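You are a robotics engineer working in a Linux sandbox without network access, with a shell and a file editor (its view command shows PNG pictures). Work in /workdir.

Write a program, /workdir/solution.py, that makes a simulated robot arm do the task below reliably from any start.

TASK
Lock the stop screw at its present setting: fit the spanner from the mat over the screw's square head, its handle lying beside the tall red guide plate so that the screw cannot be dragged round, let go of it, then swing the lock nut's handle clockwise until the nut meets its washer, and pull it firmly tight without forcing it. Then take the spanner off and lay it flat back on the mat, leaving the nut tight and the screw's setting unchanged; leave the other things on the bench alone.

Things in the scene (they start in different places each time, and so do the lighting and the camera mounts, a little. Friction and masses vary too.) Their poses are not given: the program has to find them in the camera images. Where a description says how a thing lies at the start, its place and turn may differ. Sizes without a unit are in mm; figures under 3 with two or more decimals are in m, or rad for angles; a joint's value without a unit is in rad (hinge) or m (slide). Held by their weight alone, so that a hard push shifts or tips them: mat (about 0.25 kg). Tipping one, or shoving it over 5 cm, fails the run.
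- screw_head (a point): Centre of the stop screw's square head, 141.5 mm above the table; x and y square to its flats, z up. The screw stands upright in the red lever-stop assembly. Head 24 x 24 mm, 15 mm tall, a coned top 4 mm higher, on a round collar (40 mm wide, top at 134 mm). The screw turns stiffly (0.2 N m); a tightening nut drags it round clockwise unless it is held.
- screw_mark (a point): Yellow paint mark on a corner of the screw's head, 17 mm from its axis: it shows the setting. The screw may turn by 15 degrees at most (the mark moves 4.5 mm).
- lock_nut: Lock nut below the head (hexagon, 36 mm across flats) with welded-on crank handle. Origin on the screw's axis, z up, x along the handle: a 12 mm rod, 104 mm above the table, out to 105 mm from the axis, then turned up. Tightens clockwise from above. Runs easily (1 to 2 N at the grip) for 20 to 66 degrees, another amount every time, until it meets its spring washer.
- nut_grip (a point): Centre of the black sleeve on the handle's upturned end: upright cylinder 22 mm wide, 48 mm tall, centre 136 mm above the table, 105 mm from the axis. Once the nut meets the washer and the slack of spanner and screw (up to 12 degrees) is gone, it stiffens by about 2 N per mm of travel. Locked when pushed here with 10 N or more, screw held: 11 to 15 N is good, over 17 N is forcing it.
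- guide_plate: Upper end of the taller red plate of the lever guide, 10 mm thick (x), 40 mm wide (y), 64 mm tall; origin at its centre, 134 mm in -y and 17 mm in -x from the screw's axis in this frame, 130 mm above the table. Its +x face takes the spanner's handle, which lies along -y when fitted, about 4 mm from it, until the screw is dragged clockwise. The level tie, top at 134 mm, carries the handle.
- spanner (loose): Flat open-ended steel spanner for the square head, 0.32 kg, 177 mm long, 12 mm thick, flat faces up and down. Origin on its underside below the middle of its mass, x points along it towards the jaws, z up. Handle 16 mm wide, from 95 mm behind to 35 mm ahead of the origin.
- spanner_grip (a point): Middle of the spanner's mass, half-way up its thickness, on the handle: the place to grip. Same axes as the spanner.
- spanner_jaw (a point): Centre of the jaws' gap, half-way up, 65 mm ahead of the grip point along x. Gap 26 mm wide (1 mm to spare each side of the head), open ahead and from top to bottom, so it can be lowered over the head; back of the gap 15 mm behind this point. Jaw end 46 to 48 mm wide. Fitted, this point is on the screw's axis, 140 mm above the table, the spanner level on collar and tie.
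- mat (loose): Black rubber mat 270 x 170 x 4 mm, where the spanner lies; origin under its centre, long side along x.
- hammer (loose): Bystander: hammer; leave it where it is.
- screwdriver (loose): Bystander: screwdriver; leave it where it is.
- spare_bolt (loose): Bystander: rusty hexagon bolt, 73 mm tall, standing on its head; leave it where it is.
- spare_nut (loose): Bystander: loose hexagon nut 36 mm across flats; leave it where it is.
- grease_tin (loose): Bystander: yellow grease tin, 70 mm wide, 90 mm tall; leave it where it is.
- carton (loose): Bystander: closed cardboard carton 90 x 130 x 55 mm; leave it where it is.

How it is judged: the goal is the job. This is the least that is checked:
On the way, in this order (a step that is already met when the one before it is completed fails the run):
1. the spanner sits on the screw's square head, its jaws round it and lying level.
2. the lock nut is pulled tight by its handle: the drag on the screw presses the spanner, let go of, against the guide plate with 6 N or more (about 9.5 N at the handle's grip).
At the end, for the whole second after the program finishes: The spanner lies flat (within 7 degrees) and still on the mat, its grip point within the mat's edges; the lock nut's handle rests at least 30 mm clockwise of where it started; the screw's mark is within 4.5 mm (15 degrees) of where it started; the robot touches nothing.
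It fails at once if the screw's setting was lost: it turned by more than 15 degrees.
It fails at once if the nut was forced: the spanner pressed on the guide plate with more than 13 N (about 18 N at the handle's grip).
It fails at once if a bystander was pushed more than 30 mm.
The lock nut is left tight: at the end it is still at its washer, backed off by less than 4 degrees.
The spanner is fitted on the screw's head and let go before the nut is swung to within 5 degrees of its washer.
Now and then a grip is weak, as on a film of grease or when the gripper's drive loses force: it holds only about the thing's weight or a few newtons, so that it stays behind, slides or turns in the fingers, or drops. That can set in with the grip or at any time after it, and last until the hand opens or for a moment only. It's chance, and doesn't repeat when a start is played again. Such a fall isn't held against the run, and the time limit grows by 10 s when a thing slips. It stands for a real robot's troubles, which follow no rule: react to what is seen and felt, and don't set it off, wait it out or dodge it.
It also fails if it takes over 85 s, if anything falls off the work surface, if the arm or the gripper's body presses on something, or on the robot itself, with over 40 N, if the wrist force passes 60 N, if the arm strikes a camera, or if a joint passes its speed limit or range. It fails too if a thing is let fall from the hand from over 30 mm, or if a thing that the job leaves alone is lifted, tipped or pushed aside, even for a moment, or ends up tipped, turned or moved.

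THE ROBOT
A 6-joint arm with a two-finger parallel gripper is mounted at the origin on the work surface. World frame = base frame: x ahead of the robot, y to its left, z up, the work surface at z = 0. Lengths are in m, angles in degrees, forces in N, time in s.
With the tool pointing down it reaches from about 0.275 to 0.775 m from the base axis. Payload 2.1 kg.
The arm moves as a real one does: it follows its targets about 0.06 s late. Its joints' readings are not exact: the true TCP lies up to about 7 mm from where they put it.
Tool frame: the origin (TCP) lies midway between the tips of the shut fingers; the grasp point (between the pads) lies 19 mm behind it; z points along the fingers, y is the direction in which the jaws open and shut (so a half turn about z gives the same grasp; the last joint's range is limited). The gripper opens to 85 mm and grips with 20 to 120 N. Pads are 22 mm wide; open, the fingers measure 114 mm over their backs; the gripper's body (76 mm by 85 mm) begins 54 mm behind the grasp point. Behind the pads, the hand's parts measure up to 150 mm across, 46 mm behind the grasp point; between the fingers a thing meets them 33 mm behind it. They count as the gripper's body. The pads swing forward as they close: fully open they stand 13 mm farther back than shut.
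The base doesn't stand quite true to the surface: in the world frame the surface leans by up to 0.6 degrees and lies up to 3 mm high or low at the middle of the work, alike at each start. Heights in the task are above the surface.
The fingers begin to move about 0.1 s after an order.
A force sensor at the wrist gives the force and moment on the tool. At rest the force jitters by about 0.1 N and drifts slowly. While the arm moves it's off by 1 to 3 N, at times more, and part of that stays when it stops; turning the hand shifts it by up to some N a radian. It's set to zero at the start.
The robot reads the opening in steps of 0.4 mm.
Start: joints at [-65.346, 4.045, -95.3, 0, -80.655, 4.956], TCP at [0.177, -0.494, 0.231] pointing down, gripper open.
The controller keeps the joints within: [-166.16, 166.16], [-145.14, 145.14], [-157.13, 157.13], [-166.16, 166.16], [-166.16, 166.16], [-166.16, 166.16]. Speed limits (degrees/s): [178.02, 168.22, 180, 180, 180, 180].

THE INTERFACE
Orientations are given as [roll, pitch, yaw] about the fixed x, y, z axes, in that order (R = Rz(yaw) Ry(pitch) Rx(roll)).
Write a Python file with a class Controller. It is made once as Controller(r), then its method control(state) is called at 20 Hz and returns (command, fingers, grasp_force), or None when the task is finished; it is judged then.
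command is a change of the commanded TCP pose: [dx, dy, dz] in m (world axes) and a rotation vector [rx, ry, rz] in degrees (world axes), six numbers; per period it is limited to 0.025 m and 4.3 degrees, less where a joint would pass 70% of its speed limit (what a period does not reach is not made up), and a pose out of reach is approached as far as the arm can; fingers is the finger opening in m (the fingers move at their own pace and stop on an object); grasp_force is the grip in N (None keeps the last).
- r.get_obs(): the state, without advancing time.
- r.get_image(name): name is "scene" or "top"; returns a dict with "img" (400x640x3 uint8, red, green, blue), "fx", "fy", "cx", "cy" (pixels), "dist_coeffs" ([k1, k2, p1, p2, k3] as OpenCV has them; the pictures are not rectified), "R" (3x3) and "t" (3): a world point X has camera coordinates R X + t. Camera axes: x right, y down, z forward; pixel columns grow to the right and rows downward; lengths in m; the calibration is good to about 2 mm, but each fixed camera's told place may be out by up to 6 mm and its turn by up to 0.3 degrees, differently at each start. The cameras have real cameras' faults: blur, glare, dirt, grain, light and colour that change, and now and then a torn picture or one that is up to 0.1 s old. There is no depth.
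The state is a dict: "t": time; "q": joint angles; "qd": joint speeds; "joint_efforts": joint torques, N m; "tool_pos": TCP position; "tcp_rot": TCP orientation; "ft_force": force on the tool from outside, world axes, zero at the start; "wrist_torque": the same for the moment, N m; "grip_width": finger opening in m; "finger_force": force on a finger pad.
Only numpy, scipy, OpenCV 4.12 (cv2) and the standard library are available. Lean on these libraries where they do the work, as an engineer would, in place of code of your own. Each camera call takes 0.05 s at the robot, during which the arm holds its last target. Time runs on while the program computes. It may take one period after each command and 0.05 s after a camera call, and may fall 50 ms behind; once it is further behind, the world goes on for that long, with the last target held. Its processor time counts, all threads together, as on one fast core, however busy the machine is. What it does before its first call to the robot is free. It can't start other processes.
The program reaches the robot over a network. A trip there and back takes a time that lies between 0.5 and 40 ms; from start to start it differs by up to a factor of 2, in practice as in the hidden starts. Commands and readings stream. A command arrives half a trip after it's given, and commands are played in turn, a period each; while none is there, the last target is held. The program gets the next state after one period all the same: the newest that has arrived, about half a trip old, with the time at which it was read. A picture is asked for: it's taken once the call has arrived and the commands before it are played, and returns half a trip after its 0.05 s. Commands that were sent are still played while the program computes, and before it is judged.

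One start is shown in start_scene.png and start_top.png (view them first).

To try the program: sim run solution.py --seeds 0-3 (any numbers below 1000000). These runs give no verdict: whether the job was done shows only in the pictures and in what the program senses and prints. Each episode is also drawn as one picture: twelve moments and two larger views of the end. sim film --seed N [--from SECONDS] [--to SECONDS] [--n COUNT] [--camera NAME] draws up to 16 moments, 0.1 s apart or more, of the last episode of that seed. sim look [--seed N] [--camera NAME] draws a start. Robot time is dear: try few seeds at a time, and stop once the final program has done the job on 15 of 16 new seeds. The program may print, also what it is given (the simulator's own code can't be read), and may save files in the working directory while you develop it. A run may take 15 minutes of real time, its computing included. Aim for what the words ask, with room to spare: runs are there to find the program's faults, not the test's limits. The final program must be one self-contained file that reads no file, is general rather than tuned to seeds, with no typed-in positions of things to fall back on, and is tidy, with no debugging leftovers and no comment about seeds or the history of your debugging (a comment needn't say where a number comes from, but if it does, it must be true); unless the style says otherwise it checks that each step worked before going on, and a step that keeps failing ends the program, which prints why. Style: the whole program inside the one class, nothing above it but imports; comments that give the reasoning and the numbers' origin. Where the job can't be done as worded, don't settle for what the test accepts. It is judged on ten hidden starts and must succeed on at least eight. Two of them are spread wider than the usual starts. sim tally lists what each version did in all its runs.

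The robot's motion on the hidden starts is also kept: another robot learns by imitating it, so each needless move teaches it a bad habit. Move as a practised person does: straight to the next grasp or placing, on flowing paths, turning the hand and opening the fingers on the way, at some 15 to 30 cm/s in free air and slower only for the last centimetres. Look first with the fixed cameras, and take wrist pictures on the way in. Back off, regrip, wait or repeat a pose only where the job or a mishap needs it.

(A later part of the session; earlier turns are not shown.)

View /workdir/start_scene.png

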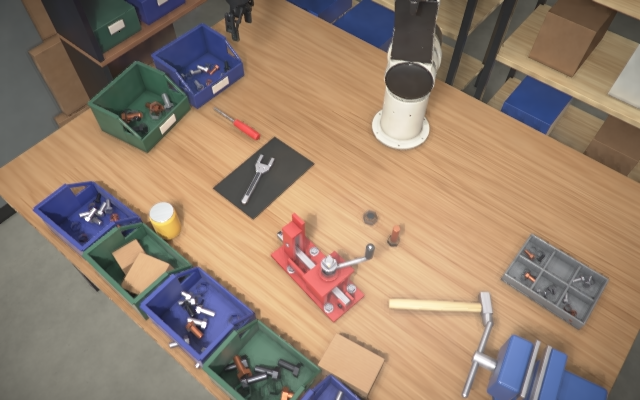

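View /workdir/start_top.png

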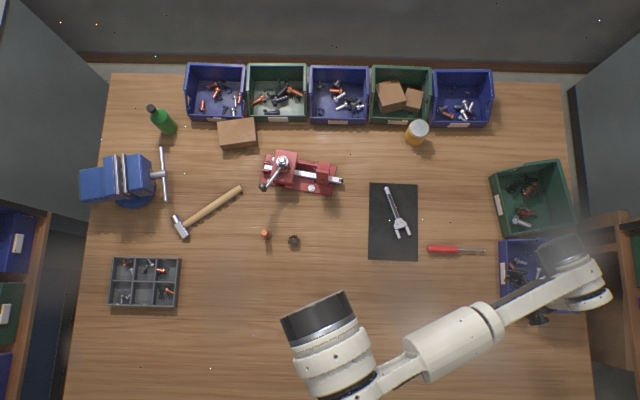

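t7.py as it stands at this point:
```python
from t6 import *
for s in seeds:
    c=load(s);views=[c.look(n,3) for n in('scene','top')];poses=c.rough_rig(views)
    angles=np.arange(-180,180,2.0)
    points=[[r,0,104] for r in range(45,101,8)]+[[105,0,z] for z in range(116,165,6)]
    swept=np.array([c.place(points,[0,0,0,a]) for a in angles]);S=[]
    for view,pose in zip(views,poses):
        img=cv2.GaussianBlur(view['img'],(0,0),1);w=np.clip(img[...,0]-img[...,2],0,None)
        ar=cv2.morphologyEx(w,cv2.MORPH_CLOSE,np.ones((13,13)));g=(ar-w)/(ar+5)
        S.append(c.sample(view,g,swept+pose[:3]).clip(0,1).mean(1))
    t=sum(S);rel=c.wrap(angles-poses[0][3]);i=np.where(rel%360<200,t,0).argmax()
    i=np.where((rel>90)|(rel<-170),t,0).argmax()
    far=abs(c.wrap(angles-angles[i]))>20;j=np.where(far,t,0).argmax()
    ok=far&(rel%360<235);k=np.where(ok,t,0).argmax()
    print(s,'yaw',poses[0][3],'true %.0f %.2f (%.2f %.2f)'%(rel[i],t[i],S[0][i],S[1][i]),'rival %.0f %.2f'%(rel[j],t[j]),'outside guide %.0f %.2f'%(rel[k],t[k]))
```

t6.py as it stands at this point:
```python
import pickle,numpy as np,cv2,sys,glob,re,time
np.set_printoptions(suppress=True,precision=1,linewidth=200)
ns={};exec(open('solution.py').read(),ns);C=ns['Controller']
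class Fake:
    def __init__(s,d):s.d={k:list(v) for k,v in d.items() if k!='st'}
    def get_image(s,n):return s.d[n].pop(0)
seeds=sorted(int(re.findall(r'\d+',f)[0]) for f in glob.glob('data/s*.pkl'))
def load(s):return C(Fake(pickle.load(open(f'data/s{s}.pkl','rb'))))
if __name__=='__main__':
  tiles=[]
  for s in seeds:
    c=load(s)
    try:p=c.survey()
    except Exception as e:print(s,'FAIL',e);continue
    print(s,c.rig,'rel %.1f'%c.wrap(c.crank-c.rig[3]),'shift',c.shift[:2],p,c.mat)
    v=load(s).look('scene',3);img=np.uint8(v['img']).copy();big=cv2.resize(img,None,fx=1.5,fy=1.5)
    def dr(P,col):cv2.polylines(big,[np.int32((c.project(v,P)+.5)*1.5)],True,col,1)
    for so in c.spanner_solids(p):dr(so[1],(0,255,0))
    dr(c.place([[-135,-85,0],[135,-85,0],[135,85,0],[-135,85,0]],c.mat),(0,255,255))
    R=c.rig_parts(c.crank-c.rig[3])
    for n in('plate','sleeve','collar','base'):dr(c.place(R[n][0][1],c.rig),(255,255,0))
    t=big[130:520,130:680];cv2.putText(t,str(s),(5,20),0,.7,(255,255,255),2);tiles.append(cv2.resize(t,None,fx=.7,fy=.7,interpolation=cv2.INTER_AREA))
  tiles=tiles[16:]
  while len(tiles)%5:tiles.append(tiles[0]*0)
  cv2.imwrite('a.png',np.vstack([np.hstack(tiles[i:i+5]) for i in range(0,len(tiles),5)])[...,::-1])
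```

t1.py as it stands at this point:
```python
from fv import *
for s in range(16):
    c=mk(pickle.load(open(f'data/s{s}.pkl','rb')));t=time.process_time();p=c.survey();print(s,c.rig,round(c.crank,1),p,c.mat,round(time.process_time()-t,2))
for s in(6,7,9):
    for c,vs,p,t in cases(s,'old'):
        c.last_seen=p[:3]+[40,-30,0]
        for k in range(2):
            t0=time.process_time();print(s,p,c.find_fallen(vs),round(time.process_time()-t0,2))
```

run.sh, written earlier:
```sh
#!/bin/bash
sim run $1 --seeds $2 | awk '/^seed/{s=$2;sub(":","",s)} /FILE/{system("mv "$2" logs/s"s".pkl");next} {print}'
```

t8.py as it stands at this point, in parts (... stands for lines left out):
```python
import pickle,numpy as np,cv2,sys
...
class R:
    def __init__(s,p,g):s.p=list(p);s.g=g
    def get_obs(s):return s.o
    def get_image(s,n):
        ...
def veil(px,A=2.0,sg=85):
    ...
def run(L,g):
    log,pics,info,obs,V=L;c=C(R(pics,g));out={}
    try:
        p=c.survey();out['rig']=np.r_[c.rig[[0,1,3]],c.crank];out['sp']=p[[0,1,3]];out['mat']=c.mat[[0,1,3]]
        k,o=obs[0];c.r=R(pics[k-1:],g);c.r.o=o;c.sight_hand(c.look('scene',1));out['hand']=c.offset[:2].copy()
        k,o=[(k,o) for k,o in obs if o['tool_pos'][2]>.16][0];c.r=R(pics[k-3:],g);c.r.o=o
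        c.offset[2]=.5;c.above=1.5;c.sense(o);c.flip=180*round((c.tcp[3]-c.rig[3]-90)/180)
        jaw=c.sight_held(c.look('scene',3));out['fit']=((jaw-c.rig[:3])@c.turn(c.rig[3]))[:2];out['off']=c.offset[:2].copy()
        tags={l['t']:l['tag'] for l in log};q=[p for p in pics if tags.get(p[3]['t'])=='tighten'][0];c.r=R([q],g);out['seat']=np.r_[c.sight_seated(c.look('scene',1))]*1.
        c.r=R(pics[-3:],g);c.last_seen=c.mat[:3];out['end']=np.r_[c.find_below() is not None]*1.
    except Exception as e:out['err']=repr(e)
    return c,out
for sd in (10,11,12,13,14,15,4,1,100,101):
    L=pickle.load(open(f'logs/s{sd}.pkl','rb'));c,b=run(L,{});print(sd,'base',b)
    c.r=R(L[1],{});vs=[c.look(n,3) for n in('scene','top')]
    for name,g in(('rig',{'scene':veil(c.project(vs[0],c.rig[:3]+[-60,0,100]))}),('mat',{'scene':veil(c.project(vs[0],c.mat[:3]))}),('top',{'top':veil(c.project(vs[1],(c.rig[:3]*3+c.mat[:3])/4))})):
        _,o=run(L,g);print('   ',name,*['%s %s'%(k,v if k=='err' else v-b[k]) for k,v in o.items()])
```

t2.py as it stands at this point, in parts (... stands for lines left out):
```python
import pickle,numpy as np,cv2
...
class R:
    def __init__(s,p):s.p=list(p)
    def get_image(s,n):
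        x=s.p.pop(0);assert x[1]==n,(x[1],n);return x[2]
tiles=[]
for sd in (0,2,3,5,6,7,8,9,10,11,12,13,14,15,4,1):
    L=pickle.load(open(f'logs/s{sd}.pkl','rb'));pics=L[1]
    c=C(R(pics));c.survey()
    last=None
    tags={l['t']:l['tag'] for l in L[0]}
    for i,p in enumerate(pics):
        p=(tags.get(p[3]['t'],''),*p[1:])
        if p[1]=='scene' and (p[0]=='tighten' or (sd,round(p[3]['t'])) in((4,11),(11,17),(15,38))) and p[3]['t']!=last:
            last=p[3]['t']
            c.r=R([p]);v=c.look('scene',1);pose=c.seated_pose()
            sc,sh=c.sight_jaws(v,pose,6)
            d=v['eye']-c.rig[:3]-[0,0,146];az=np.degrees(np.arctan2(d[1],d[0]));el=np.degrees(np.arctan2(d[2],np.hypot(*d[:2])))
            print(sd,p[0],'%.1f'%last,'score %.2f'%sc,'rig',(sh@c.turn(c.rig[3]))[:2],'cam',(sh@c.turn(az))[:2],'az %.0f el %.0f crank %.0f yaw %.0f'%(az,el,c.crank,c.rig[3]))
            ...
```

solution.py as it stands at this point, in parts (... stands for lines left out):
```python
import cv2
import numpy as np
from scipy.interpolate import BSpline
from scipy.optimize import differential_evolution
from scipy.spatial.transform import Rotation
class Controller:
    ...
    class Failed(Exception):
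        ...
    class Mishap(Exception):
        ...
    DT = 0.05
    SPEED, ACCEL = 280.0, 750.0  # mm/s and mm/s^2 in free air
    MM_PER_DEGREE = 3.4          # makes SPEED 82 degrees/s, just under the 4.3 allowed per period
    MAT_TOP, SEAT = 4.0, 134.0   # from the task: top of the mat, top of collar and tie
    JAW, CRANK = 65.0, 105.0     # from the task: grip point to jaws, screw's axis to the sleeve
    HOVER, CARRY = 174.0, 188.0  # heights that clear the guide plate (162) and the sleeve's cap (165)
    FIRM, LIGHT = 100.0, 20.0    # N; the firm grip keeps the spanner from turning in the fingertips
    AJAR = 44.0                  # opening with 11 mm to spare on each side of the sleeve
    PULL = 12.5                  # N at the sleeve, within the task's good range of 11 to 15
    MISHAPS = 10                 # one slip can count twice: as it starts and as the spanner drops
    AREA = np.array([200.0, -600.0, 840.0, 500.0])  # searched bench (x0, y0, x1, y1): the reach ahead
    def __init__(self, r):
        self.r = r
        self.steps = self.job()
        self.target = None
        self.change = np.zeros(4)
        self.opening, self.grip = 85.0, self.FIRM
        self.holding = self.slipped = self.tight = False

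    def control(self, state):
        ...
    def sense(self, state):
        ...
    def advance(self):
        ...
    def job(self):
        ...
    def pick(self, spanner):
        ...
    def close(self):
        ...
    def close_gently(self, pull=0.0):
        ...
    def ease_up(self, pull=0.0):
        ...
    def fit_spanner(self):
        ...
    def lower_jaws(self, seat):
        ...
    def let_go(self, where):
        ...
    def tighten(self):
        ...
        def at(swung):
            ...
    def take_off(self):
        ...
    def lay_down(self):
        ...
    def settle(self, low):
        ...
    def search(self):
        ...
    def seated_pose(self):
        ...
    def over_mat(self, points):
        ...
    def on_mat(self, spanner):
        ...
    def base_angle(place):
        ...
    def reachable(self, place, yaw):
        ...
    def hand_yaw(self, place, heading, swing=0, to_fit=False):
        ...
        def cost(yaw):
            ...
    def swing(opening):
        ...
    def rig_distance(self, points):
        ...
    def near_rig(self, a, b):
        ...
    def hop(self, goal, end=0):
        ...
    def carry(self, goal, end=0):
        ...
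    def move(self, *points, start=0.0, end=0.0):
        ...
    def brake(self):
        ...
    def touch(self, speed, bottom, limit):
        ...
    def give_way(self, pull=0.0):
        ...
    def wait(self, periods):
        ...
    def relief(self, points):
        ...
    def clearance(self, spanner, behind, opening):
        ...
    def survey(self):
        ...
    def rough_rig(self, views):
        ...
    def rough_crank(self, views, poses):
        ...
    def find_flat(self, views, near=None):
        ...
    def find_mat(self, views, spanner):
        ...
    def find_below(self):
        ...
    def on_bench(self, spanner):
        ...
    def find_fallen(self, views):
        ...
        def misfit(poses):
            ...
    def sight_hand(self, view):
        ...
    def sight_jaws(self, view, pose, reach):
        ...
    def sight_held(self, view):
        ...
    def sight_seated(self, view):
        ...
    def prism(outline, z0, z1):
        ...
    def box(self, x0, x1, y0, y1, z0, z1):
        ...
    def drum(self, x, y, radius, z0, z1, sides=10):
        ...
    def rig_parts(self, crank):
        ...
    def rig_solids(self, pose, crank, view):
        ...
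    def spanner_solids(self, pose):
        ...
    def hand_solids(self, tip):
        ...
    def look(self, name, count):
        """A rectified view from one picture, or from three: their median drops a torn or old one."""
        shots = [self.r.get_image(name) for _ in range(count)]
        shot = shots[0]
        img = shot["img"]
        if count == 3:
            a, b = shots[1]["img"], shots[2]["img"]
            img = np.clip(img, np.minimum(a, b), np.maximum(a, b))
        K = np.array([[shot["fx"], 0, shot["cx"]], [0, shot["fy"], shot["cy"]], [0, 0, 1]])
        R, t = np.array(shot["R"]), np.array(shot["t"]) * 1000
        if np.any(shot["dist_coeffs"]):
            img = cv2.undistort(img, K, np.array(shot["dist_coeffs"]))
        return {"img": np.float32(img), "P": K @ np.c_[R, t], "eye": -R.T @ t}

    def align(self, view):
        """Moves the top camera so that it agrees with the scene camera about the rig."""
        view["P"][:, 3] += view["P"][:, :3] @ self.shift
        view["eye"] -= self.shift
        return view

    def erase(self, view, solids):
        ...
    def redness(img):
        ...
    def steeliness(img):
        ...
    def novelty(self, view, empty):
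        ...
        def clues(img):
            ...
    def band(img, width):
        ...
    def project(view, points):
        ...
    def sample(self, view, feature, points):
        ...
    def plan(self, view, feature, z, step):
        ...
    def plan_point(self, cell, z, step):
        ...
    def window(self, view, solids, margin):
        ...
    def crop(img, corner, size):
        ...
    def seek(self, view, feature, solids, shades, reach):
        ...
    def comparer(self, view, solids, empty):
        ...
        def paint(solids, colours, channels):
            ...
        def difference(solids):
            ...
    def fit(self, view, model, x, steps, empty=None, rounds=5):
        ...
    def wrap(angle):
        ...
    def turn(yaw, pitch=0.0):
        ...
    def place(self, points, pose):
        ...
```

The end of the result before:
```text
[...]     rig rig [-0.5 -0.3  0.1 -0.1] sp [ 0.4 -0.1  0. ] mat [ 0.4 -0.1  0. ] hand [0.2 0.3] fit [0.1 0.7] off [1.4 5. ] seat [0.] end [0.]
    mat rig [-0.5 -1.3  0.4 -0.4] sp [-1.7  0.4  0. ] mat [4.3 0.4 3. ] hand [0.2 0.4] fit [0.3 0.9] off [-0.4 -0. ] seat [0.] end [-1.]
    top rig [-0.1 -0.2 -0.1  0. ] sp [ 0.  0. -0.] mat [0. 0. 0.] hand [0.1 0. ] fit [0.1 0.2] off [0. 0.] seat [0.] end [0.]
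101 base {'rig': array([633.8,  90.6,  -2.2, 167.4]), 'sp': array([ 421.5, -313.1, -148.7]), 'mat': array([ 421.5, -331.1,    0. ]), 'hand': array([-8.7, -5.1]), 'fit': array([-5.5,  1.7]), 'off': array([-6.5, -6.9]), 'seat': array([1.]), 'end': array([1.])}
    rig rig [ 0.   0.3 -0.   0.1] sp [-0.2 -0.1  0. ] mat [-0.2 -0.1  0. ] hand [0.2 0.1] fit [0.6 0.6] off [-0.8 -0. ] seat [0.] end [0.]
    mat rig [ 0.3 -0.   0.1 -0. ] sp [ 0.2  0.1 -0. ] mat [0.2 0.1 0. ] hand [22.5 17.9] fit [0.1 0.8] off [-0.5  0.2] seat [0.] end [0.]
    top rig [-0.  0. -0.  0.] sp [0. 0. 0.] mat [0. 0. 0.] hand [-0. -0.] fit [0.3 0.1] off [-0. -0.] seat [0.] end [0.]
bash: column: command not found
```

```bash
cd /workdir && python3 t7.py | awk '{printf "%s: %s %s | %s %s;  ",$1,$5,$6,$14,$15} NR%5==0{print ""}'; echo; python3 - <<'E'
s=open('solution.py').read()
def rep(old,new):
    global s
    assert s.count(old)==1,old
    s=s.replace(old,new)
rep('''        return {"img": np.float32(img), "P": K @ np.c_[R, t], "eye": -R.T @ t}
''','''        # Glare veils part of the picture in white. Where nothing is as dark as clear wood, about
        # 120 below white, the contrast is stretched: by the first view's measure, to keep views alike.
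        depth = 255 - np.float32(img)
        if name not in self.stretch:
            darkest = cv2.dilate(cv2.blur(depth.max(2), (3, 3)), np.ones((25, 25)))
            self.stretch[name] = np.clip(120 / cv2.blur(darkest + 1, (45, 45)), 1, 6)[..., None]
        return {"img": np.maximum(255 - depth * self.stretch[name], 0), "P": K @ np.c_[R, t], "eye": -R.T @ t}
''')
rep('''        self.holding = self.slipped = self.tight = False
''','''        self.holding = self.slipped = self.tight = False
        self.stretch = {}
''')
open('sol_g.py','w').write(s)
E
python3 t8.py sol_g.py | cut -c1-250
```

```text
0: 112 1.58 | 38 0.64;  1: 142 1.73 | 36 0.58;  2: 146 1.53 | 80 0.79;  3: 138 1.65 | 66 0.65;  4: 132 1.44 | 58 0.62;  
5: 124 1.59 | 64 0.56;  6: 144 1.47 | 78 0.65;  7: 162 1.55 | 40 0.55;  8: 128 1.62 | 28 0.69;  9: 128 1.45 | 34 0.56;  
10: 134 1.71 | 82 0.83;  11: 144 1.43 | 66 0.56;  12: 110 1.35 | -132 0.46;  13: 140 1.63 | 62 0.63;  14: 132 1.46 | -128 0.53;  
15: 128 1.48 | 34 0.69;  16: 126 1.41 | 62 0.53;  17: 138 1.60 | 66 0.65;  18: 112 1.49 | 76 0.76;  19: 178 1.61 | 70 0.62;  
20: 174 1.56 | 72 0.75;  21: 142 1.53 | 62 0.48;  22: 158 1.71 | 38 0.56;  23: 166 1.44 | 74 0.71;  24: 126 1.46 | 62 0.62;  
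25: 142 1.42 | 62 0.60;  26: 132 1.74 | 56 0.56;  27: 154 1.51 | 66 0.68;  28: 110 1.43 | 72 0.64;  29: 114 1.50 | 76 0.76;  
30: 136 1.57 | 68 0.66;  31: 152 1.51 | 62 0.67;  32: 120 1.43 | 62 0.59;  33: 162 1.60 | -130 0.50;  34: 156 1.22 | 68 0.50;  
35: 136 1.50 | 66 0.71;  36: 114 1.57 | -132 0.52;  37: 170 1.54 | 68 0.50;  38: 132 1.44 | 104 0.63;  39: 168 1.62 | 66 0.60;  
203: 118 0.90 | 68 0.47;  
10 base {'rig': array([570.8,  75.9, -28.5, 104.6]), 'sp': array([ 504.5, -286.6,  169.3]), 'mat': array([ 522.5, -310.6,    3. ]), 'hand': array([ -7.5, -10.5]), 'fit': array([-2.8,  1.1]), 'off': array([ -5.4, -10.3]), 'seat': array([1.]), 'end': a
    rig rig [-0.2 -0.1  0.  -0.2] sp [-0.1  0.1  0. ] mat [-0.1  0.1  0. ] hand [0.5 0.4] fit [0.3 0.2] off [-0.3 -0.2] seat [0.] end [0.]
    mat rig [-0.2 -0.4  0.  -0.2] sp [-0.2  0.1  0. ] mat [-0.2  0.1  0. ] hand [-0.4 -0.3] fit [0.7 0.5] off [-0.3 -0.1] seat [0.] end [0.]
    top rig [ 0.   0.   0.  -0.1] sp [ 0.  0. -0.] mat [0. 0. 0.] hand [-0.1  0. ] fit [0.1 0.2] off [-0.1 -0. ] seat [0.] end [0.]
11 base {'rig': array([637.5,  83.1,   3.8, 151.9]), 'sp': array([ 497.6, -247.2,    1.7]), 'mat': array([ 455.6, -265.2,   -3. ]), 'hand': array([-5.5,  0.7]), 'fit': array([-7.3,  9.6]), 'off': array([-0.5, -1.8]), 'seat': array([1.]), 'end': array
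    rig rig [ 0.  -0.  -0.   0.1] sp [ 0.  -0.   0.2] mat [ 0. -0.  0.] hand [-0.2  0.2] fit [ 0.1 -0.1] off [0.5 0. ] seat [0.] end [0.]
    mat rig [-0.  -0.1  0.1  0. ] sp [ 0.1 -0.1  0. ] mat [ 0.1 -0.1  0. ] hand [-0.1  0. ] fit [ 0.1 -0.1] off [0.2 0. ] seat [0.] end [0.]
    top rig [ 0.   0.  -0.1  0. ] sp [0.  0.  0.2] mat [0. 0. 0.] hand [ 0. -0.] fit [-0. -0.] off [-0. -0.] seat [0.] end [0.]
12 base {'rig': array([530.4, 102.1,  40.4, 152.9]), 'sp': array([ 492.7, -287.8,  172.8]), 'mat': array([ 462.7, -269.8,    0. ]), 'hand': array([-9.4, -7.2]), 'fit': array([-1.6,  1.2]), 'off': array([-5.8, -5.7]), 'seat': array([1.]), 'end': array
    rig rig [-0.1  0.3 -0.1  0.1] sp [-0.1 -0.   0. ] mat [-0.1 -0.   0. ] hand [0.2 0.2] fit [-0.3 -0.6] off [0. 0.] seat [0.] end [0.]
    mat rig [ 0.   0.4 -0.1  0.2] sp [-0.3 -0.3  0. ] mat [-0.3 -0.3  0. ] hand [0.8 0.5] fit [-0.8 -0.4] off [0.5 0.2] seat [0.] end [0.]
    top rig [ 0.  -0.1  0.  -0.1] sp [0. 0. 0.] mat [0. 0. 0.] hand [ 0. -0.] fit [0.1 0.2] off [0. 0.] seat [0.] end [0.]
13 base {'rig': array([540.8, 231.4,  -8.3, 136.3]), 'sp': array([ 516.4, -248.6,  168.8]), 'mat': array([ 516.4, -242.6,    3. ]), 'hand': array([-0.4, -3.9]), 'fit': array([-1.2,  6.8]), 'off': array([-0.8, -5.7]), 'seat': array([1.]), 'end': array
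    rig rig [-0.   0.1 -0.  -0. ] sp [-0.1 -0.  -0. ] mat [-0.1 -0.   0. ] hand [0.3 0.5] fit [-0.  -0.4] off [-0.   0.4] seat [0.] end [0.]
    mat rig [0.2 0.1 0.  0.1] sp [-0.   0.1  0. ] mat [-0.   0.1  0. ] hand [-0.1 -0.2] fit [-0.1 -0.3] off [-0.8  0.7] seat [0.] end [0.]
    top rig [-0. -0.  0. -0.] sp [ 0.  0. -0.] mat [0. 0. 0.] hand [-0.  0.] fit [-0.  0.] off [0. 0.] seat [0.] end [0.]
14 base {'rig': array([538.7,  56.7,  17.6, 149.8]), 'sp': array([ 508.1, -404. ,  168.4]), 'mat': array([ 478.1, -374. ,    3. ]), 'hand': array([ -6.3, -10. ]), 'fit': array([-5.8,  2.1]), 'off': array([-4.5, -9.1]), 'seat': array([1.]), 'end': arr
    rig rig [-0.2 -0.  -0.   0. ] sp [ 0.6 -0.2  0. ] mat [ 0.6 -0.2  0. ] hand [ 0.9 -1.4] fit [ 0.6 -0.7] off [-0.4 -0.1] seat [0.] end [0.]
    mat rig [ 0.2  0.1 -0.   0.1] sp [ 0.2 -0.   0. ] mat [ 0.2 -0.   0. ] hand [-0.3  0.2] fit [-0.1  0.2] off [-0.1 -0. ] seat [0.] end [0.]
    top rig [0.  0.  0.1 0.1] sp [ 0.   0.  -0.1] mat [0. 0. 0.] hand [0.2 0.1] fit [-0.   0.2] off [-0.8 -0.3] seat [0.] end [0.]
15 base {'rig': array([540.1, 223.2,   6.1, 132.5]), 'sp': array([ 493.6, -412.2, -172.5]), 'mat': array([ 499.6, -406.2,   -3. ]), 'hand': array([ -3.8, -14.8]), 'fit': array([-4.6, -2.6]), 'off': array([-0.4, -4.9]), 'seat': array([1.]), 'end': arr
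    rig rig [-0.2  0.1 -0.   0. ] sp [-0.  -0.1  0. ] mat [-0.  -0.1  0. ] hand [0.1 0.1] fit [ 0.4 -0.5] off [-0.  -0.1] seat [0.] end [0.]
    mat rig [ 0.3 -0.5  0.  -0.1] sp [-0.1 -0.1  0. ] mat [-0.1 -0.1  3. ] hand [0.8 1.4] fit [-0.3 -0.4] off [-1.1 -0.1] seat [0.] end [0.]
    top rig [ 0.1  0.   0.  -0. ] sp [0. 0. 0.] mat [0. 0. 0.] hand [-0. -0.] fit [-0.1 -0.5] off [0. 0.] seat [0.] end [0.]
4 base {'rig': array([471.5, 143.3,  -2.2, 134. ]), 'sp': array([ 541.2, -179. ,   -1.4]), 'mat': array([ 541.2, -209. ,   -3. ]), 'hand': array([ 0.9, -0.4]), 'fit': array([-4.8,  5.4]), 'off': array([ 4.9, -1.4]), 'seat': array([1.]), 'end': array(
    rig rig [ 0.1  0.1 -0.   0.1] sp [ 0.1 -0.1  0. ] mat [ 0.1 -0.1  0. ] hand [0.2 0.1] fit [-0.   0.3] off [-0.1 -0.4] seat [0.] end [0.]
    mat rig [0.1 0.  0.  0. ] sp [-0.  0.  0.] mat [-0.  0.  0.] hand [ 0.2 -0.1] fit [-0.1  0.5] off [0.1 0. ] seat [0.] end [0.]
    top rig [0.1 0.2 0.1 0.1] sp [0. 0. 0.] mat [0. 0. 0.] hand [0. 0.] fit [-0.1  0.1] off [-0. -0.] seat [0.] end [0.]
1 base {'rig': array([496.5, 191.8,  13.1, 154.1]), 'sp': array([ 503.7, -229.6,  170.4]), 'mat': array([ 527.7, -223.6,    0. ]), 'hand': array([-10., -10.]), 'fit': array([-4.7,  0. ]), 'off': array([-5.9, -4.6]), 'seat': array([1.]), 'end': array(
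    rig rig [ 0.  0. -0. -0.] sp [-0.2 -0.2 -0.1] mat [-0.2 -0.2  0. ] hand [0.  0.2] fit [ 0.2 -0.2] off [-2.6 -1.1] seat [0.] end [0.]
    mat rig [0.1 0.  0.  0. ] sp [ 0.2 -0.1  0. ] mat [ 0.2 -0.1  0. ] hand [-0.5 -0.2] fit [ 0.1 -0. ] off [-0.7 -0.2] seat [0.] end [0.]
    top rig [-0.   0.   0.1  0. ] sp [ 0.  0. -0.] mat [0. 0. 0.] hand [-0.  0.] fit [ 0. -0.] off [-0.  0.] seat [0.] end [0.]
100 base {'rig': array([630.1, 149.3, -18.9, 120.5]), 'sp': array([ 434. , -224.1,  168.8]), 'mat': array([ 464. , -218.1,    3. ]), 'hand': array([ 0.4, -0.2]), 'fit': array([-1.8,  7.3]), 'off': array([-0.9, -4.9]), 'seat': array([1.]), 'end': arra
    rig rig [-0.  -0.1  0.  -0.1] sp [0.2 0.1 0. ] mat [0.2 0.1 0. ] hand [0.1 0.3] fit [ 0. -0.] off [-0.1 -0.1] seat [0.] end [0.]
    mat rig [-0.1 -0.3  0.1 -0.1] sp [0.2 0.  0. ] mat [0.2 0.  0. ] hand [-0.  -0.1] fit [0.3 0.4] off [-0.1 -0.1] seat [0.] end [0.]
    top rig [-0.1 -0.1  0.  -0.1] sp [0. 0. 0.] mat [0. 0. 0.] hand [-0.1 -0.1] fit [0.  0.2] off [-0. -0.] seat [0.] end [0.]
101 base {'rig': array([633.8,  90.6,  -2.2, 167.4]), 'sp': array([ 421.5, -313.1, -148.7]), 'mat': array([ 421.5, -331.1,    0. ]), 'hand': array([-8.7, -5.1]), 'fit': array([-5.4,  1.9]), 'off': array([-6.3, -6.6]), 'seat': array([1.]), 'end': arra
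    rig rig [-0.   0.2 -0.   0. ] sp [ 0.  -0.1  0. ] mat [ 0.  -0.1  0. ] hand [0.2 0.2] fit [ 0.3 -0.1] off [-0.   0.1] seat [0.] end [0.]
    mat rig [ 0.2  0.1 -0.   0. ] sp [ 0.2  0.  -0. ] mat [0.2 0.  0. ] hand [-0.2  0.1] fit [-0.5  0. ] off [-0.1  0. ] seat [0.] end [0.]
    top rig [-0.  -0.   0.   0.1] sp [0. 0. 0.] mat [0. 0. 0.] hand [0. 0.] fit [ 0.1 -0. ] off [0. 0.] seat [0.] end [0.]
```

```bash
cd /workdir && cp sol_g.py solution.py && python3 t6.py | awk '{print}' | cut -c1-125 | sed -n '1,100p' > new.txt; grep -c FAIL new.txt; tail -26 new.txt; python3 t7.py | tail -1; python3 t1.py | tail -12; ./run.sh dev.py 203
```

```text
0
15 [540.1 223.2   0.    6.1] rel 126.4 shift [-4.9 -2.5] [ 493.6 -412.3    4.  -172.5] [ 499.6 -406.3    4.    -3. ]
16 [613.4  55.2   0.    3.4] rel 129.5 shift [ -7.8 -15.8] [ 558.9 -250.5    4.  -178.9] [ 534.9 -232.5    4.    -6. ]
17 [596.7  91.1   0.   -0.5] rel 138.5 shift [-16.    3.2] [ 441.5 -323.4    4.   162.8] [ 441.5 -323.4    4.     0. ]
18 [612.1 144.5   0.  -25.7] rel 115.6 shift [-6.4 -5.1] [ 526.  -246.2    4.  -153.7] [ 562.  -270.2    4.     0. ]
19 [584.8   4.8   0.   -5. ] rel 177.8 shift [4.4 3.3] [ 462.5 -394.9    4.   166. ] [ 456.5 -400.9    4.     6. ]
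20 [519.4  70.2   0.  -16.4] rel 174.9 shift [-3.5 -2.4] [ 466.9 -425.4    4.   -11.4] [ 478.9 -419.4    4.     6. ]
21 [504.9 209.2   0.    2.3] rel 139.1 shift [4.1 3.8] [ 422.7 -220.2    4.     4.3] [ 428.7 -226.2    4.     0. ]
22 [626.4 157.6   0.   12.6] rel 156.8 shift [ 4.1 -8.3] [ 437.4 -243.1    4.     3.1] [ 455.4 -207.1    4.     3. ]
23 [530.5 154.4   0.  -22.8] rel 164.7 shift [  0.5 -10.9] [ 495.6 -394.7    4.   175.1] [ 507.6 -352.7    4.    -3. ]
24 [449.9 106.1   0.   -0.2] rel 127.6 shift [-8.9  5.4] [ 588.2 -283.1    4.    10.9] [ 594.2 -271.1    4.    -3. ]
25 [504.1  51.4   0.    3.4] rel 147.0 shift [-6.6 -1.1] [ 432.2 -247.7    4.  -169. ] [ 462.2 -265.7    4.     0. ]
26 [547.  139.9   0.   11.3] rel 131.6 shift [-11.8  -8.8] [ 542.7 -159.5    4.   143.4] [ 566.7 -171.5    4.    -3. ]
27 [645.1 161.6   0.   -1.4] rel 155.3 shift [-3.9 -9.9] [ 436.  -219.9    4.   -41.3] [ 436.  -225.9    4.     0. ]
28 [606.3 157.2   0.  -11.5] rel 109.6 shift [-4.9 -2.3] [ 539.2 -267.8    4.  -174.8] [ 527.2 -237.8    4.    -6. ]
29 [550.4  58.1   0.  -24. ] rel 114.1 shift [-10.6   1.7] [ 522.3 -275.5    4.  -140.2] [ 522.3 -275.5    4.     0. ]
30 [645.4  36.5   0.   -2.8] rel 138.8 shift [-9.2 -3.2] [ 505.7 -373.5    4.    -1.1] [ 499.7 -343.5    4.    -3. ]
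31 [561.1  87.6   0.    3.5] rel 154.2 shift [8.5 2.8] [ 498.7 -268.7    4.  -178. ] [ 480.7 -280.7    4.    -3. ]
32 [507.1 151.3   0.   -8.2] rel 125.1 shift [ 2.5 11. ] [ 541.1 -159.5    4.  -169.4] [ 535.1 -159.5    4.     3. ]
33 [553.9  84.8   0.   23. ] rel 163.5 shift [ 0.3 -2.5] [ 537.  -255.9    4.   -49.3] [ 501.  -255.9    4.    -6. ]
34 [502.8 137.2   0.   -3.8] rel 152.4 shift [-6.4 -3.6] [ 582.4 -247.2    4.  -170.2] [ 594.4 -265.2    4.     3. ]
35 [645.4 -15.1   0.    4. ] rel 138.8 shift [-1.1  6.7] [ 433.4 -258.1    4.   168.6] [ 415.4 -282.1    4.     3. ]
36 [566.9  43.    0.   28.1] rel 118.3 shift [-2.5 -9.7] [ 444.7 -343.8    4.   175.5] [ 456.7 -313.8    4.     3. ]
37 [657.3 112.2   0.   -2.9] rel 172.9 shift [-3.7 -5.5] [ 420.8 -207.9    4.  -164.7] [ 432.8 -231.9    4.    -6. ]
38 [478.  109.3   0.   18.4] rel 132.2 shift [4.6 9. ] [ 464.1 -351.6    4.  -179. ] [ 446.1 -375.6    4.     0. ]
39 [523.8 189.4   0.  -13. ] rel 170.7 shift [-9.  -6.5] [ 577.7 -188.6    4.   -27.3] [ 547.7 -182.6    4.    -3. ]
203 [491.1  49.    0.  -14.9] rel 123.5 shift [-11.7  11.2] [ 458.8 -280.8    4.  -141.9] [ 476.8 -292.8    4.     3. ]
203 yaw -12.0 true 118 0.93 (0.19 0.74) rival -100 0.92 outside guide 68 0.50
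7 [509.39  42.98   6.49  87.17  -1.84] [509.31  43.3    3.69  87.2   -0.51] 0.62
7 [509.14  43.32   6.02  86.75  -1.85] [509.4   43.17   4.12  87.29  -0.88] 0.6
7 [509.14  43.32   6.02  86.75  -1.85] [509.53  43.9    4.48  87.15  -0.56] 0.64

9 [584.11  68.51   3.89 108.72  -1.13] [584.49  68.04   0.   108.98] 0.69
9 [584.11  68.51   3.89 108.72  -1.13] [584.35  68.6    0.   108.85] 0.71
9 [584.28  67.72   3.51 108.6   -1.31] [584.48  68.41   0.   108.59] 0.61
9 [584.28  67.72   3.51 108.6   -1.31] [584.64  67.67   0.   108.92] 0.56
9 [584.59  68.06   3.74 108.54  -1.23] [584.3   68.08   0.   108.81] 0.6
9 [584.59  68.06   3.74 108.54  -1.23] [584.2   68.51   0.   108.53] 0.65
9 [ 566.44 -235.53    5.87  278.05   64.99] [ 609.17 -231.36    4.    182.12] 0.58
9 [ 566.44 -235.53    5.87  278.05   64.99] [ 608.72 -231.6     4.    182.1 ] 0.63
seed 203: ran (38.13 s, 1.07 s of it while the program computed)
  peaks (forces smoothed over 0.04 s; joint_speed as a share of its limit): {'wrist_N': 25.04, 'joint_speed': 0.48}
  printed:
    0.00 rig [491.12  48.99   0.   -14.92] 108.59 shift [-11.73  11.22] spanner [ 459.12 -280.4     4.   -142.  ] mat [ 477.12 -292.4     4.      3.  ]
    3.80 hand [-12.4   -0.65   0.  ]
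    4.85 touch True -0.34
    5.25 grip 12.8 behind 0
    8.41 hand [-24.35 -18.58   0.29]
    8.41 jaws 0.7 [-19.53  12.51]
    At 8.4 s: the spanner does not sit squarely in the fingers.
    13.46 flat 0.81 [ 464.21 -309.21    4.      2.09]
    14.54 hand [-15.48  -1.01   0.29]
    15.64 touch True -0.43
    16.04 grip 12.8 behind 0
    18.59 hand [-9.5  -0.39  0.49]
    18.59 jaws 0.76 [6.38 2.49]
    20.84 seated -0.57 took 1.9 slipped False
    22.34 jaws 0.61 [-1.55  0.38]
    27.10 grip 12.8 behind 0
    At 27.6 s: the spanner has left the fingers.
    28.10 jaws 0.6 [-1.08  1.65]
    29.55 grip 12.8 behind 0
    At 30.1 s: the spanner has left the fingers.
    30.60 jaws 0.61 [-1.01  1.54]
    32.06 grip 12.8 behind 0
    35.46 touch True 6.97
    36.46 flat 0.84 [ 478.48 -291.87    4.      2.88]
    Done: the nut is tight and the spanner is back on the mat.
    36.46 peak pull 12.6
seed 203 drawn, picture: /workdir/pics/film_78_203.png
1 run
```

```bash
cd /workdir && cat > t9.py <<'E'
exec(open('t8.py').read().split('for sd in')[0])
tiles=[]
for sd in map(int,sys.argv[2:]):
    log,pics,info,obs,V=pickle.load(open(f'logs/s{sd}.pkl','rb'));c=C(R(pics,{}));c.survey()
    for k,o in obs:
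        n=3 if o['tool_pos'][2]>.16 and pics[k-3][3]['t']==pics[k-1][3]['t'] else 1
        c.r=R(pics[k-n:],{});c.r.o=o;v=c.look('scene',n);c.sense(o);old=c.offset.copy()
        solids=c.hand_solids(c.tcp[:3]-c.offset)
        sc,sh=c.seek(v,np.sqrt(v['img'].sum(2)),solids,[-1,-1,.2,.2,-1],11)
        sc2,sh2=c.seek(v,np.sqrt(v['img'].sum(2)),solids[:2],[-1,-1],11)
        c.sight_hand(v);print(sd,'%.1f'%o['t'],'score %.2f'%sc,old[:2]-sh[:2],'body only %.2f'%sc2,old[:2]-sh2[:2],'->',c.offset[:2])
        if sd==203:
            px=np.int32(c.project(v,c.tcp[:3]+[0,0,180]));t=np.uint8(c.crop(v['img'],px-[70,90],(140,170)));t=cv2.resize(t,None,fx=3,fy=3,interpolation=cv2.INTER_CUBIC)
            for so in solids:cv2.polylines(t,[cv2.convexHull(np.int32((c.project(v,so.reshape(-1,3))-px+[70.5,90.5])*3))],True,(0,200,0),1)
            tiles.append(t)
        if np.linalg.norm(c.offset-old)>15:c.offset=old
if tiles:cv2.imwrite('a.png',np.hstack(tiles)[...,::-1])
E
python3 t9.py solution.py 203 10 11 12 13 14 15 4 1 100 101
```

View /workdir/a.png

```text
203 3.8 score 0.26 [-10.8   0.6] body only 0.39 [-11.9  -4.2] -> [-12.4  -0.6]
203 8.4 score 0.24 [-23.6 -18.4] body only 0.40 [-17.8 -17.3] -> [-24.4 -18.8]
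203 14.5 score 0.40 [-19.1  -3.9] body only 0.52 [-22.1  -6.7] -> [-15.   -1.5]
203 18.6 score 0.41 [-9.1  0.6] body only 0.44 [-21.9 -16.4] -> [-10.3  -0.5]
10 3.6 score 0.31 [ -6.7 -10.8] body only 0.35 [-1.9 -6.1] -> [ -7.5 -10.5]
10 7.9 score 0.29 [ -4.1 -10.3] body only 0.27 [-41.7 -17. ] -> [ -5.7 -10.6]
11 3.7 score 0.25 [-4.5  2.5] body only 0.40 [-10.3  -6.9] -> [-5.5  0.7]
11 7.9 score 0.29 [ 0.2 -2.2] body only 0.38 [-12.8 -26.6] -> [-0.7 -2.1]
12 3.5 score 0.36 [-10.5  -7.3] body only 0.45 [-5.9 -2.4] -> [-9.4 -7.2]
12 7.4 score 0.36 [-4.1 -5.3] body only 0.48 [-3.9 -5.2] -> [-5.9 -5.9]
13 3.7 score 0.37 [ 0.5 -3.9] body only 0.37 [ 0.4 -4.1] -> [-0.4 -3.9]
13 8.1 score 0.39 [ 0.8 -5.6] body only 0.42 [ 2.2 -7.4] -> [-1.  -5.7]
13 16.4 score 0.28 [-2.5 -3.7] body only 0.30 [-11.8  -8.5] -> [-2.6 -4.3]
13 20.7 score 0.39 [ 0.7 -4.6] body only 0.41 [-0.1 -7.8] -> [-1.  -5.4]
14 3.4 score 0.25 [ -5.  -10.7] body only 0.34 [-1.6 -3.5] -> [ -6.3 -10. ]
14 7.5 score 0.24 [ -8.7 -12.6] body only 0.34 [ 9.9 11.6] -> [ -8.7 -11.5]
14 12.1 score 0.31 [-11.2 -14.1] body only 0.39 [4.9 7. ] -> [-10.6 -13.9]
14 22.8 score 0.27 [-4.8 -8.5] body only 0.28 [-15.2 -21.3] -> [-4.7 -9.3]
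14 31.9 score 0.25 [-13.9 -15.2] body only 0.33 [-28.  -33.6] -> [-12.2 -12.6]
14 36.1 score 0.41 [-4.7 -8.9] body only 0.45 [ 1.3 -6.6] -> [-4.8 -9.4]
15 3.5 score 0.17 [ -3.3 -16.9] body only 0.32 [-19.3 -26.9] -> [ -3.8 -14.8]
15 14.4 score 0.41 [-1.7 -4.2] body only 0.51 [ 4.3 -1.6] -> [-2.2 -5.8]
15 23.7 score 0.24 [ -7.8 -15.5] body only 0.36 [6.3 7. ] -> [ -7.  -13.7]
15 28.5 score 0.30 [-1.7 -5. ] body only 0.47 [ 3.1 -6.1] -> [-2.1 -5.4]
4 3.9 score 0.26 [-0.8 -1.7] body only 0.39 [-5.7 -6.2] -> [ 0.9 -0.4]
4 8.0 score 0.30 [ 5.8 -2.1] body only 0.53 [ 1.3 -5.7] -> [ 4.8 -1.5]
4 14.2 score 0.30 [ 8.4 -1.6] body only 0.50 [ 7.5 -5.1] -> [ 6.7 -1.4]
4 22.8 score 0.26 [-3.2 -4. ] body only 0.39 [-3.7 -4.1] -> [-2.3 -3.1]
4 26.9 score 0.29 [ 3.6 -1.5] body only 0.53 [ 0.5 -6.7] -> [ 3.3 -2.3]
1 3.6 score 0.32 [ -8.9 -10.2] body only 0.38 [-5.6 -4.3] -> [-10. -10.]
1 7.8 score 0.38 [-7.1 -5.5] body only 0.49 [-1.5 -3.8] -> [-8.2 -5.6]
1 24.2 score 0.37 [-6.8 -7.4] body only 0.27 [2.5 0. ] -> [-7.5 -7. ]
100 3.5 score 0.36 [1.4 1.4] body only 0.31 [ 8.4 11.2] -> [ 0.4 -0.2]
100 7.8 score 0.26 [ 0.7 -4.9] body only 0.31 [ -7.1 -16.5] -> [-1.1 -5.1]
101 3.7 score 0.30 [-10.5  -9.4] body only 0.34 [-10.8  -9.8] -> [-8.7 -5.1]
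101 8.3 score 0.38 [-4.2 -6.5] body only 0.42 [ -9.  -17.2] -> [-6.6 -6.9]
```

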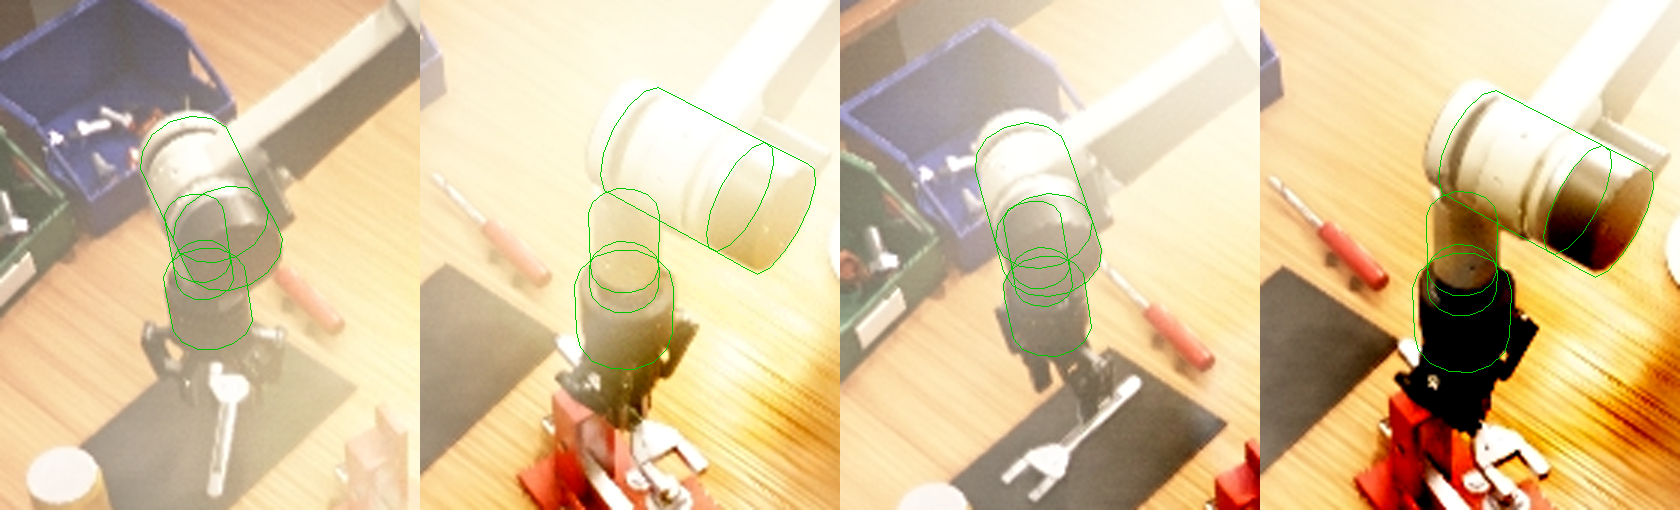

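```bash
cd /workdir && python3 - <<'E'
s=open('solution.py').read()
a=s.index('        # Glare veils part');b=s.index('    def align(self')
s=s[:a]+'''        # Glare comes and goes and veils part of the picture in white. Where nothing is as dark as
        # clear wood, about 120 below white, the contrast is stretched back.
        depth = 255 - np.float32(img)
        darkest = cv2.dilate(cv2.blur(255 - np.minimum.reduce(cv2.split(img)), (3, 3)), np.ones((25, 25)))
        stretch = np.clip(120 / cv2.blur(darkest + np.float32(1), (45, 45)), 1, 6)
        return {"img": np.maximum(255 - depth * stretch[..., None], 0), "P": K @ np.c_[R, t], "eye": -R.T @ t}

'''+s[b:]
s=s.replace("        self.stretch = {}\n","")
open('solution.py','w').write(s)
E
cat > t10.py <<'E'
exec(open('t8.py').read().split('for sd in')[0])
import time
cases=[]
for sd in (203,10,11,12,13,14,15,4,1,100,101,0,2,3,5,6,7,8,9):
    log,pics,info,obs,V=pickle.load(open(f'logs/s{sd}.pkl','rb'));c=C(R(pics,{}));c.survey()
    for k,o in obs:
        n=3 if o['tool_pos'][2]>.16 and pics[k-3][3]['t']==pics[k-1][3]['t'] else 1
        c.r=R(pics[k-n:],{});c.r.o=o;v=c.look('scene',n);old=c.offset.copy();c.sight_hand(v)
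        if np.linalg.norm(c.offset-old)>16:c.offset=old;print('bad',sd,o['t'])
        cases.append((sd,c,o,v,c.offset.copy()))
def match(c,view,feature,solids,shades,reach,w):
    corner,size=c.window(view,solids,4);st=np.zeros(size[::-1],np.float32)
    for so,sh in zip(solids,shades):cv2.fillConvexPoly(st,cv2.convexHull(np.int32((c.project(view,so.reshape(-1,3))-corner)*16)),sh,shift=4)
    patch=np.float32(c.crop(feature,corner-reach,size+2*reach))
    return cv2.matchTemplate(c.band(patch,w),c.band(st,w),cv2.TM_CCOEFF_NORMED)
for name,links,shades,w in [('base',None,[-1,-1,.2,.2,-1],6),('w3',None,[-1,-1,.2,.2,-1],3),('links.7',(.7,16,45),[-1,-1,.2,.2,-1],6),('links1',(1,16,45),[-1,-1,.2,.2,-1],6),('links1w4',(1,16,45),[-1,-1,.2,.2,-1],4),('links1w3',(1,16,45),[-1,-1,.2,.2,-1],3),('links,wrist-.3',(1,16,45),[-1,-1,-.3,.2,-.7],6),('links,wrist-.3w4',(1,16,45),[-1,-1,-.3,.2,-.7],4),('narrow',(1,16,35),[-1,-1,-.3,.2,-.7],4),('wide',(1,18,55),[-1,-1,-.3,.2,-.7],4)]:
    out=[]
    for sd,c,o,v,off in cases:
        c.sense(o);tip=c.tcp[:3]-off;so=c.hand_solids(tip);sh=list(shades)
        if links:so=[c.place(c.box(-links[1],links[1],-links[2],links[2],55,119),np.r_[tip,c.tcp[3]])]+so;sh=[-links[0]]+sh
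        m=match(c,v,np.sqrt(v['img'].sum(2)),so,sh,14,w);y,x=np.mgrid[-14:15,-14:15];r=np.hypot(x,y)
        out.append((m[r<=2.3].max(),m[r<=2.3].max()-m[r>5].max(),r.ravel()[m.argmax()]))
    out=np.array(out);print('%-18s'%name,'score min %.2f med %.2f'%(out[:,0].min(),np.median(out[:,0])),'margin',np.round(np.sort(out[:,1])[:5]*100),'med %.2f'%np.median(out[:,1]),'px err',np.sort(out[:,2])[-4:],len(out))
E
python3 t10.py solution.py
```

```text
base               score min 0.17 med 0.33 margin [-0.  1.  2.  4.  4.] med 0.11 px err [ 1.4  1.4  2.2 10.2] 59
w3                 score min 0.10 med 0.24 margin [-3. -1.  0.  1.  3.] med 0.11 px err [ 1.4  1.4  9.1 11. ] 59
links.7            score min 0.20 med 0.33 margin [-2.  2.  2.  3.  3.] med 0.11 px err [ 1.4  1.4  1.4 10.2] 59
links1             score min 0.18 med 0.32 margin [-5.  1.  2.  2.  3.] med 0.11 px err [ 1.4  1.4  2.2 10.2] 59
links1w4           score min 0.12 med 0.26 margin [-8. -2. -1. -1.  1.] med 0.12 px err [ 4.1 10.2 11.  13. ] 59
links1w3           score min 0.10 med 0.23 margin [-7. -2. -2. -2. -1.] med 0.11 px err [ 7.  10.2 11.  13. ] 59
links,wrist-.3     score min 0.16 med 0.31 margin [-6. -1. -1.  1.  3.] med 0.09 px err [ 2.2  5.1 10.2 13.2] 59
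links,wrist-.3w4   score min 0.10 med 0.24 margin [-9. -5. -3. -2. -1.] med 0.10 px err [ 7.  10.2 11.  13. ] 59
narrow             score min 0.11 med 0.24 margin [-8. -4. -1. -0.  1.] med 0.07 px err [ 4.5  5.1  8.1 11.2] 59
wide               score min 0.15 med 0.24 margin [-1. -1.  2.  3.  3.] med 0.10 px err [2.2 2.8 4.1 5.1] 59
```

```bash
cd /workdir && cat > t11.py <<'E'
exec(open('t10.py').read().split("for name,links")[0])
def sten(c,view,solids,shades):
    corner,size=c.window(view,solids,4);st=np.zeros(size[::-1],np.float32)
    for so,sh in zip(solids,shades):cv2.fillConvexPoly(st,cv2.convexHull(np.int32((c.project(view,so.reshape(-1,3))-corner)*16)),sh,shift=4)
    return corner,size,st
def edges(img,s,eps):
    img=cv2.GaussianBlur(img,(0,0),s);g=(cv2.Sobel(img,-1,1,0)+1j*cv2.Sobel(img,-1,0,1))/8
    g2=g*g;m=abs(g2)
    if g2.ndim==3:g2=g2.sum(2);m=m.sum(2)
    g2=g2/(m+eps**2);return np.float32(np.dstack([g2.real,g2.imag]))
def edge(c,v,so,s=1,eps=4,sub=0):
    corner,size,st=sten(c,v,so,[100,200,100,200,100]);P=edges(np.float32(c.crop(v['img'],corner-14,size+28)),s,eps)
    if sub:
        E=edges(np.float32(c.crop(c.empty[0],corner-14,size+28)),s,eps);P=P-sub*E
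    return cv2.matchTemplate(P,edges(st,s,10),cv2.TM_CCORR_NORMED)
base=lambda c,v,so:match(c,v,np.sqrt(v['img'].sum(2)),so,[-1,-1,.2,.2,-1],14,6)
sat=lambda c,v,so:match(c,v,np.ptp(v['img'],axis=2)/(v['img'].sum(2)+60),so,[-1]*5,14,6)
dif=lambda c,v,so:match(c,v,np.sqrt(v['img'].sum(2))-.5*np.sqrt(c.empty[0].sum(2)),so,[-1,-1,.2,.2,-1],14,6)
for name,f in [('base',base),('sat',sat),('dif',dif),('base+sat',lambda *a:(base(*a)+sat(*a))/2)]+[('edge %s'%(p,),lambda *a,p=p:edge(*a,*p)) for p in((1,4),(1,8),(1.5,4),(1.5,2),(1,4,.5),(1.5,4,.5),(1,15))]:
    out=[]
    for sd,c,o,v,off in cases:
        c.sense(o);so=c.hand_solids(c.tcp[:3]-off);m=f(c,v,so);y,x=np.mgrid[-14:15,-14:15];r=np.hypot(x,y)
        out.append((m[r<=2.3].max(),1-m[r>5].max()/m[r<=2.3].max(),r.ravel()[m.argmax()],m[r>5].max()))
    out=np.array(out);print('%-20s'%name,'score min %.2f med %.2f rival max %.2f'%(out[:,0].min(),np.median(out[:,0]),out[:,3].max()),'rel margin',np.round(np.sort(out[:,1])[:5]*100),'med %.2f'%np.median(out[:,1]),'px err',np.sort(out[:,2])[-4:])
E
python3 t11.py solution.py
```

```text
base                 score min 0.17 med 0.33 rival max 0.31 rel margin [-1.  3. 10. 13. 15.] med 0.36 px err [ 1.4  1.4  2.2 10.2]
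sat                  score min -0.14 med 0.33 rival max 0.47 rel margin [-477. -373.  -85.  -70.  -58.] med 0.02 px err [ 8.5  9.5 13.6 14.6]
dif                  score min 0.17 med 0.32 rival max 0.32 rel margin [-10.  -9.   3.   5.   5.] med 0.35 px err [ 2.   2.2  8.2 11. ]
base+sat             score min 0.03 med 0.31 rival max 0.34 rel margin [-191.  -30.  -23.  -23.  -15.] med 0.19 px err [ 5.1  5.4  7.1 15.7]
edge (1, 4)          score min 0.15 med 0.27 rival max 0.25 rel margin [-16.  -2.   1.   8.   8.] med 0.26 px err [3.  4.  4.1 4.5]
edge (1, 8)          score min 0.17 med 0.29 rival max 0.26 rel margin [-18.  -0.   3.   9.   9.] med 0.26 px err [3.  3.2 4.  4.1]
edge (1.5, 4)        score min 0.17 med 0.30 rival max 0.28 rel margin [-12.   7.   8.  10.  10.] med 0.25 px err [2.2 3.  3.  5. ]
edge (1.5, 2)        score min 0.16 med 0.28 rival max 0.26 rel margin [-13.   6.   6.  10.  10.] med 0.24 px err [2.2 3.  3.  5. ]
edge (1, 4, 0.5)     score min 0.17 med 0.28 rival max 0.26 rel margin [-19.  -2.   8.  13.  13.] med 0.27 px err [2.8 3.  4.5 5.1]
edge (1.5, 4, 0.5)   score min 0.18 med 0.30 rival max 0.29 rel margin [-12.  10.  10.  13.  15.] med 0.27 px err [2.  2.  2.2 5. ]
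edge (1, 15)         score min 0.18 med 0.30 rival max 0.26 rel margin [-19.   1.   5.   7.   9.] med 0.27 px err [3.2 3.6 4.  4.1]
```

```bash
cd /workdir && cat > t12.py <<'E'
exec(open('t11.py').read().split("for name,f in")[0])
def comp(c,v,so,shades=[-1,-1,.2,.2,-1],w=6):
    # correlation of the picture with the stencil where it is, less what the empty bench explains outside it
    corner,size,st=sten(c,v,so,shades);_,_,mask=sten(c,v,so,[1]*5)
    I=np.sqrt(v['img'].sum(2));E=np.sqrt(c.empty[0].sum(2))
    I=np.float32(c.crop(I,corner-14,size+28));E=np.float32(c.crop(E,corner-14,size+28))
    ch=np.float32(c.crop(np.abs(c.band(v['img']-c.empty[0],25)).sum(2),corner-14,size+28))
    return cv2.matchTemplate(c.band(np.minimum(ch,60),w),c.band(mask,w),cv2.TM_CCOEFF_NORMED)
def lin(c,v,so,w=4):
    # explained variance with free colours for each solid
    corner,size,lab=sten(c,v,so,[1,2,3,4,5]);P=c.band(np.float32(c.crop(v['img'],corner-14,size+28)),w)
    T=np.array([c.band(np.float32(lab==k),w).ravel() for k in range(1,6)]);Q=np.linalg.qr(T.T)[0].T
    out=0
    for q in Q:
        for ch in range(3):out=out+cv2.matchTemplate(np.ascontiguousarray(P[...,ch]),np.float32(q.reshape(lab.shape)),cv2.TM_CCORR)**2
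    return np.sqrt(out/cv2.matchTemplate((P**2).sum(2),np.ones(lab.shape,np.float32),cv2.TM_CCORR))
F=[('base+edge1.5',lambda *a:(base(*a)+edge(*a,1.5,4))/2),('base+2edge1.5',lambda *a:(base(*a)+2*edge(*a,1.5,4))/3),('base+edge1',lambda *a:(base(*a)+edge(*a,1,4))/2),('base+edge2',lambda *a:(base(*a)+edge(*a,2,3))/2),('base+edgesub',lambda *a:(base(*a)+edge(*a,1.5,4,.5))/2),('comp',comp),('base+comp',lambda *a:(base(*a)+comp(*a))/2),('lin',lin),('lin2.5',lambda *a:lin(*a,2.5))]
for name,f in F:
    out=[]
    for sd,c,o,v,off in cases:
        c.sense(o);so=c.hand_solids(c.tcp[:3]-off);m=f(c,v,so);y,x=np.mgrid[-14:15,-14:15];r=np.hypot(x,y)
        out.append((m[r<=2.3].max(),1-m[r>5].max()/m[r<=2.3].max(),r.ravel()[m.argmax()],m[r>5].max()))
    out=np.array(out);print('%-20s'%name,'score min %.2f med %.2f rival max %.2f'%(out[:,0].min(),np.median(out[:,0]),out[:,3].max()),'rel margin',np.round(np.sort(out[:,1])[:5]*100),[(cases[i][0],round(cases[i][2]['t'])) for i in np.argsort(out[:,1])[:3]],'med %.2f'%np.median(out[:,1]),'px err',np.sort(out[:,2])[-4:])
E
python3 t12.py solution.py
```

```text
base+edge1.5         score min 0.17 med 0.31 rival max 0.26 rel margin [-3. 21. 22. 22. 22.] [(8, 3), (203, 15), (14, 32)] med 0.33 px err [1.4 1.4 2.  4. ]
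base+2edge1.5        score min 0.17 med 0.31 rival max 0.26 rel margin [-7. 18. 19. 20. 21.] [(8, 3), (14, 32), (101, 4)] med 0.32 px err [1.4 1.4 2.  5. ]
base+edge1           score min 0.16 med 0.30 rival max 0.25 rel margin [-5. 21. 21. 22. 23.] [(8, 3), (14, 32), (1, 8)] med 0.34 px err [1.4 1.4 2.  4. ]
base+edge2           score min 0.17 med 0.31 rival max 0.27 rel margin [-5. 16. 17. 19. 19.] [(8, 3), (203, 15), (14, 7)] med 0.30 px err [1.4 1.4 2.  4. ]
base+edgesub         score min 0.19 med 0.32 rival max 0.28 rel margin [-3. 11. 21. 21. 21.] [(8, 3), (15, 3), (13, 8)] med 0.33 px err [1.4 1.4 2.  4. ]
comp                 score min -0.00 med 0.19 rival max 0.37 rel margin [-643. -229. -204. -189. -160.] [(0, 8), (3, 4), (13, 16)] med -0.07 px err [14.3 15.7 15.7 19.8]
base+comp            score min 0.14 med 0.24 rival max 0.28 rel margin [-13.  -4.  -2.  -1.   1.] [(11, 4), (4, 23), (15, 3)] med 0.21 px err [ 4.   4.1  5.  11. ]
lin                  score min 0.18 med 0.32 rival max 0.44 rel margin [-59. -51. -28. -15.  -3.] [(14, 32), (8, 3), (6, 27)] med 0.19 px err [4.2 5.  5.  5.4]
lin2.5               score min 0.14 med 0.27 rival max 0.38 rel margin [-107.  -81.  -51.  -28.  -11.] [(14, 32), (8, 3), (6, 27)] med 0.17 px err [5.4 6.3 6.4 7.2]
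```

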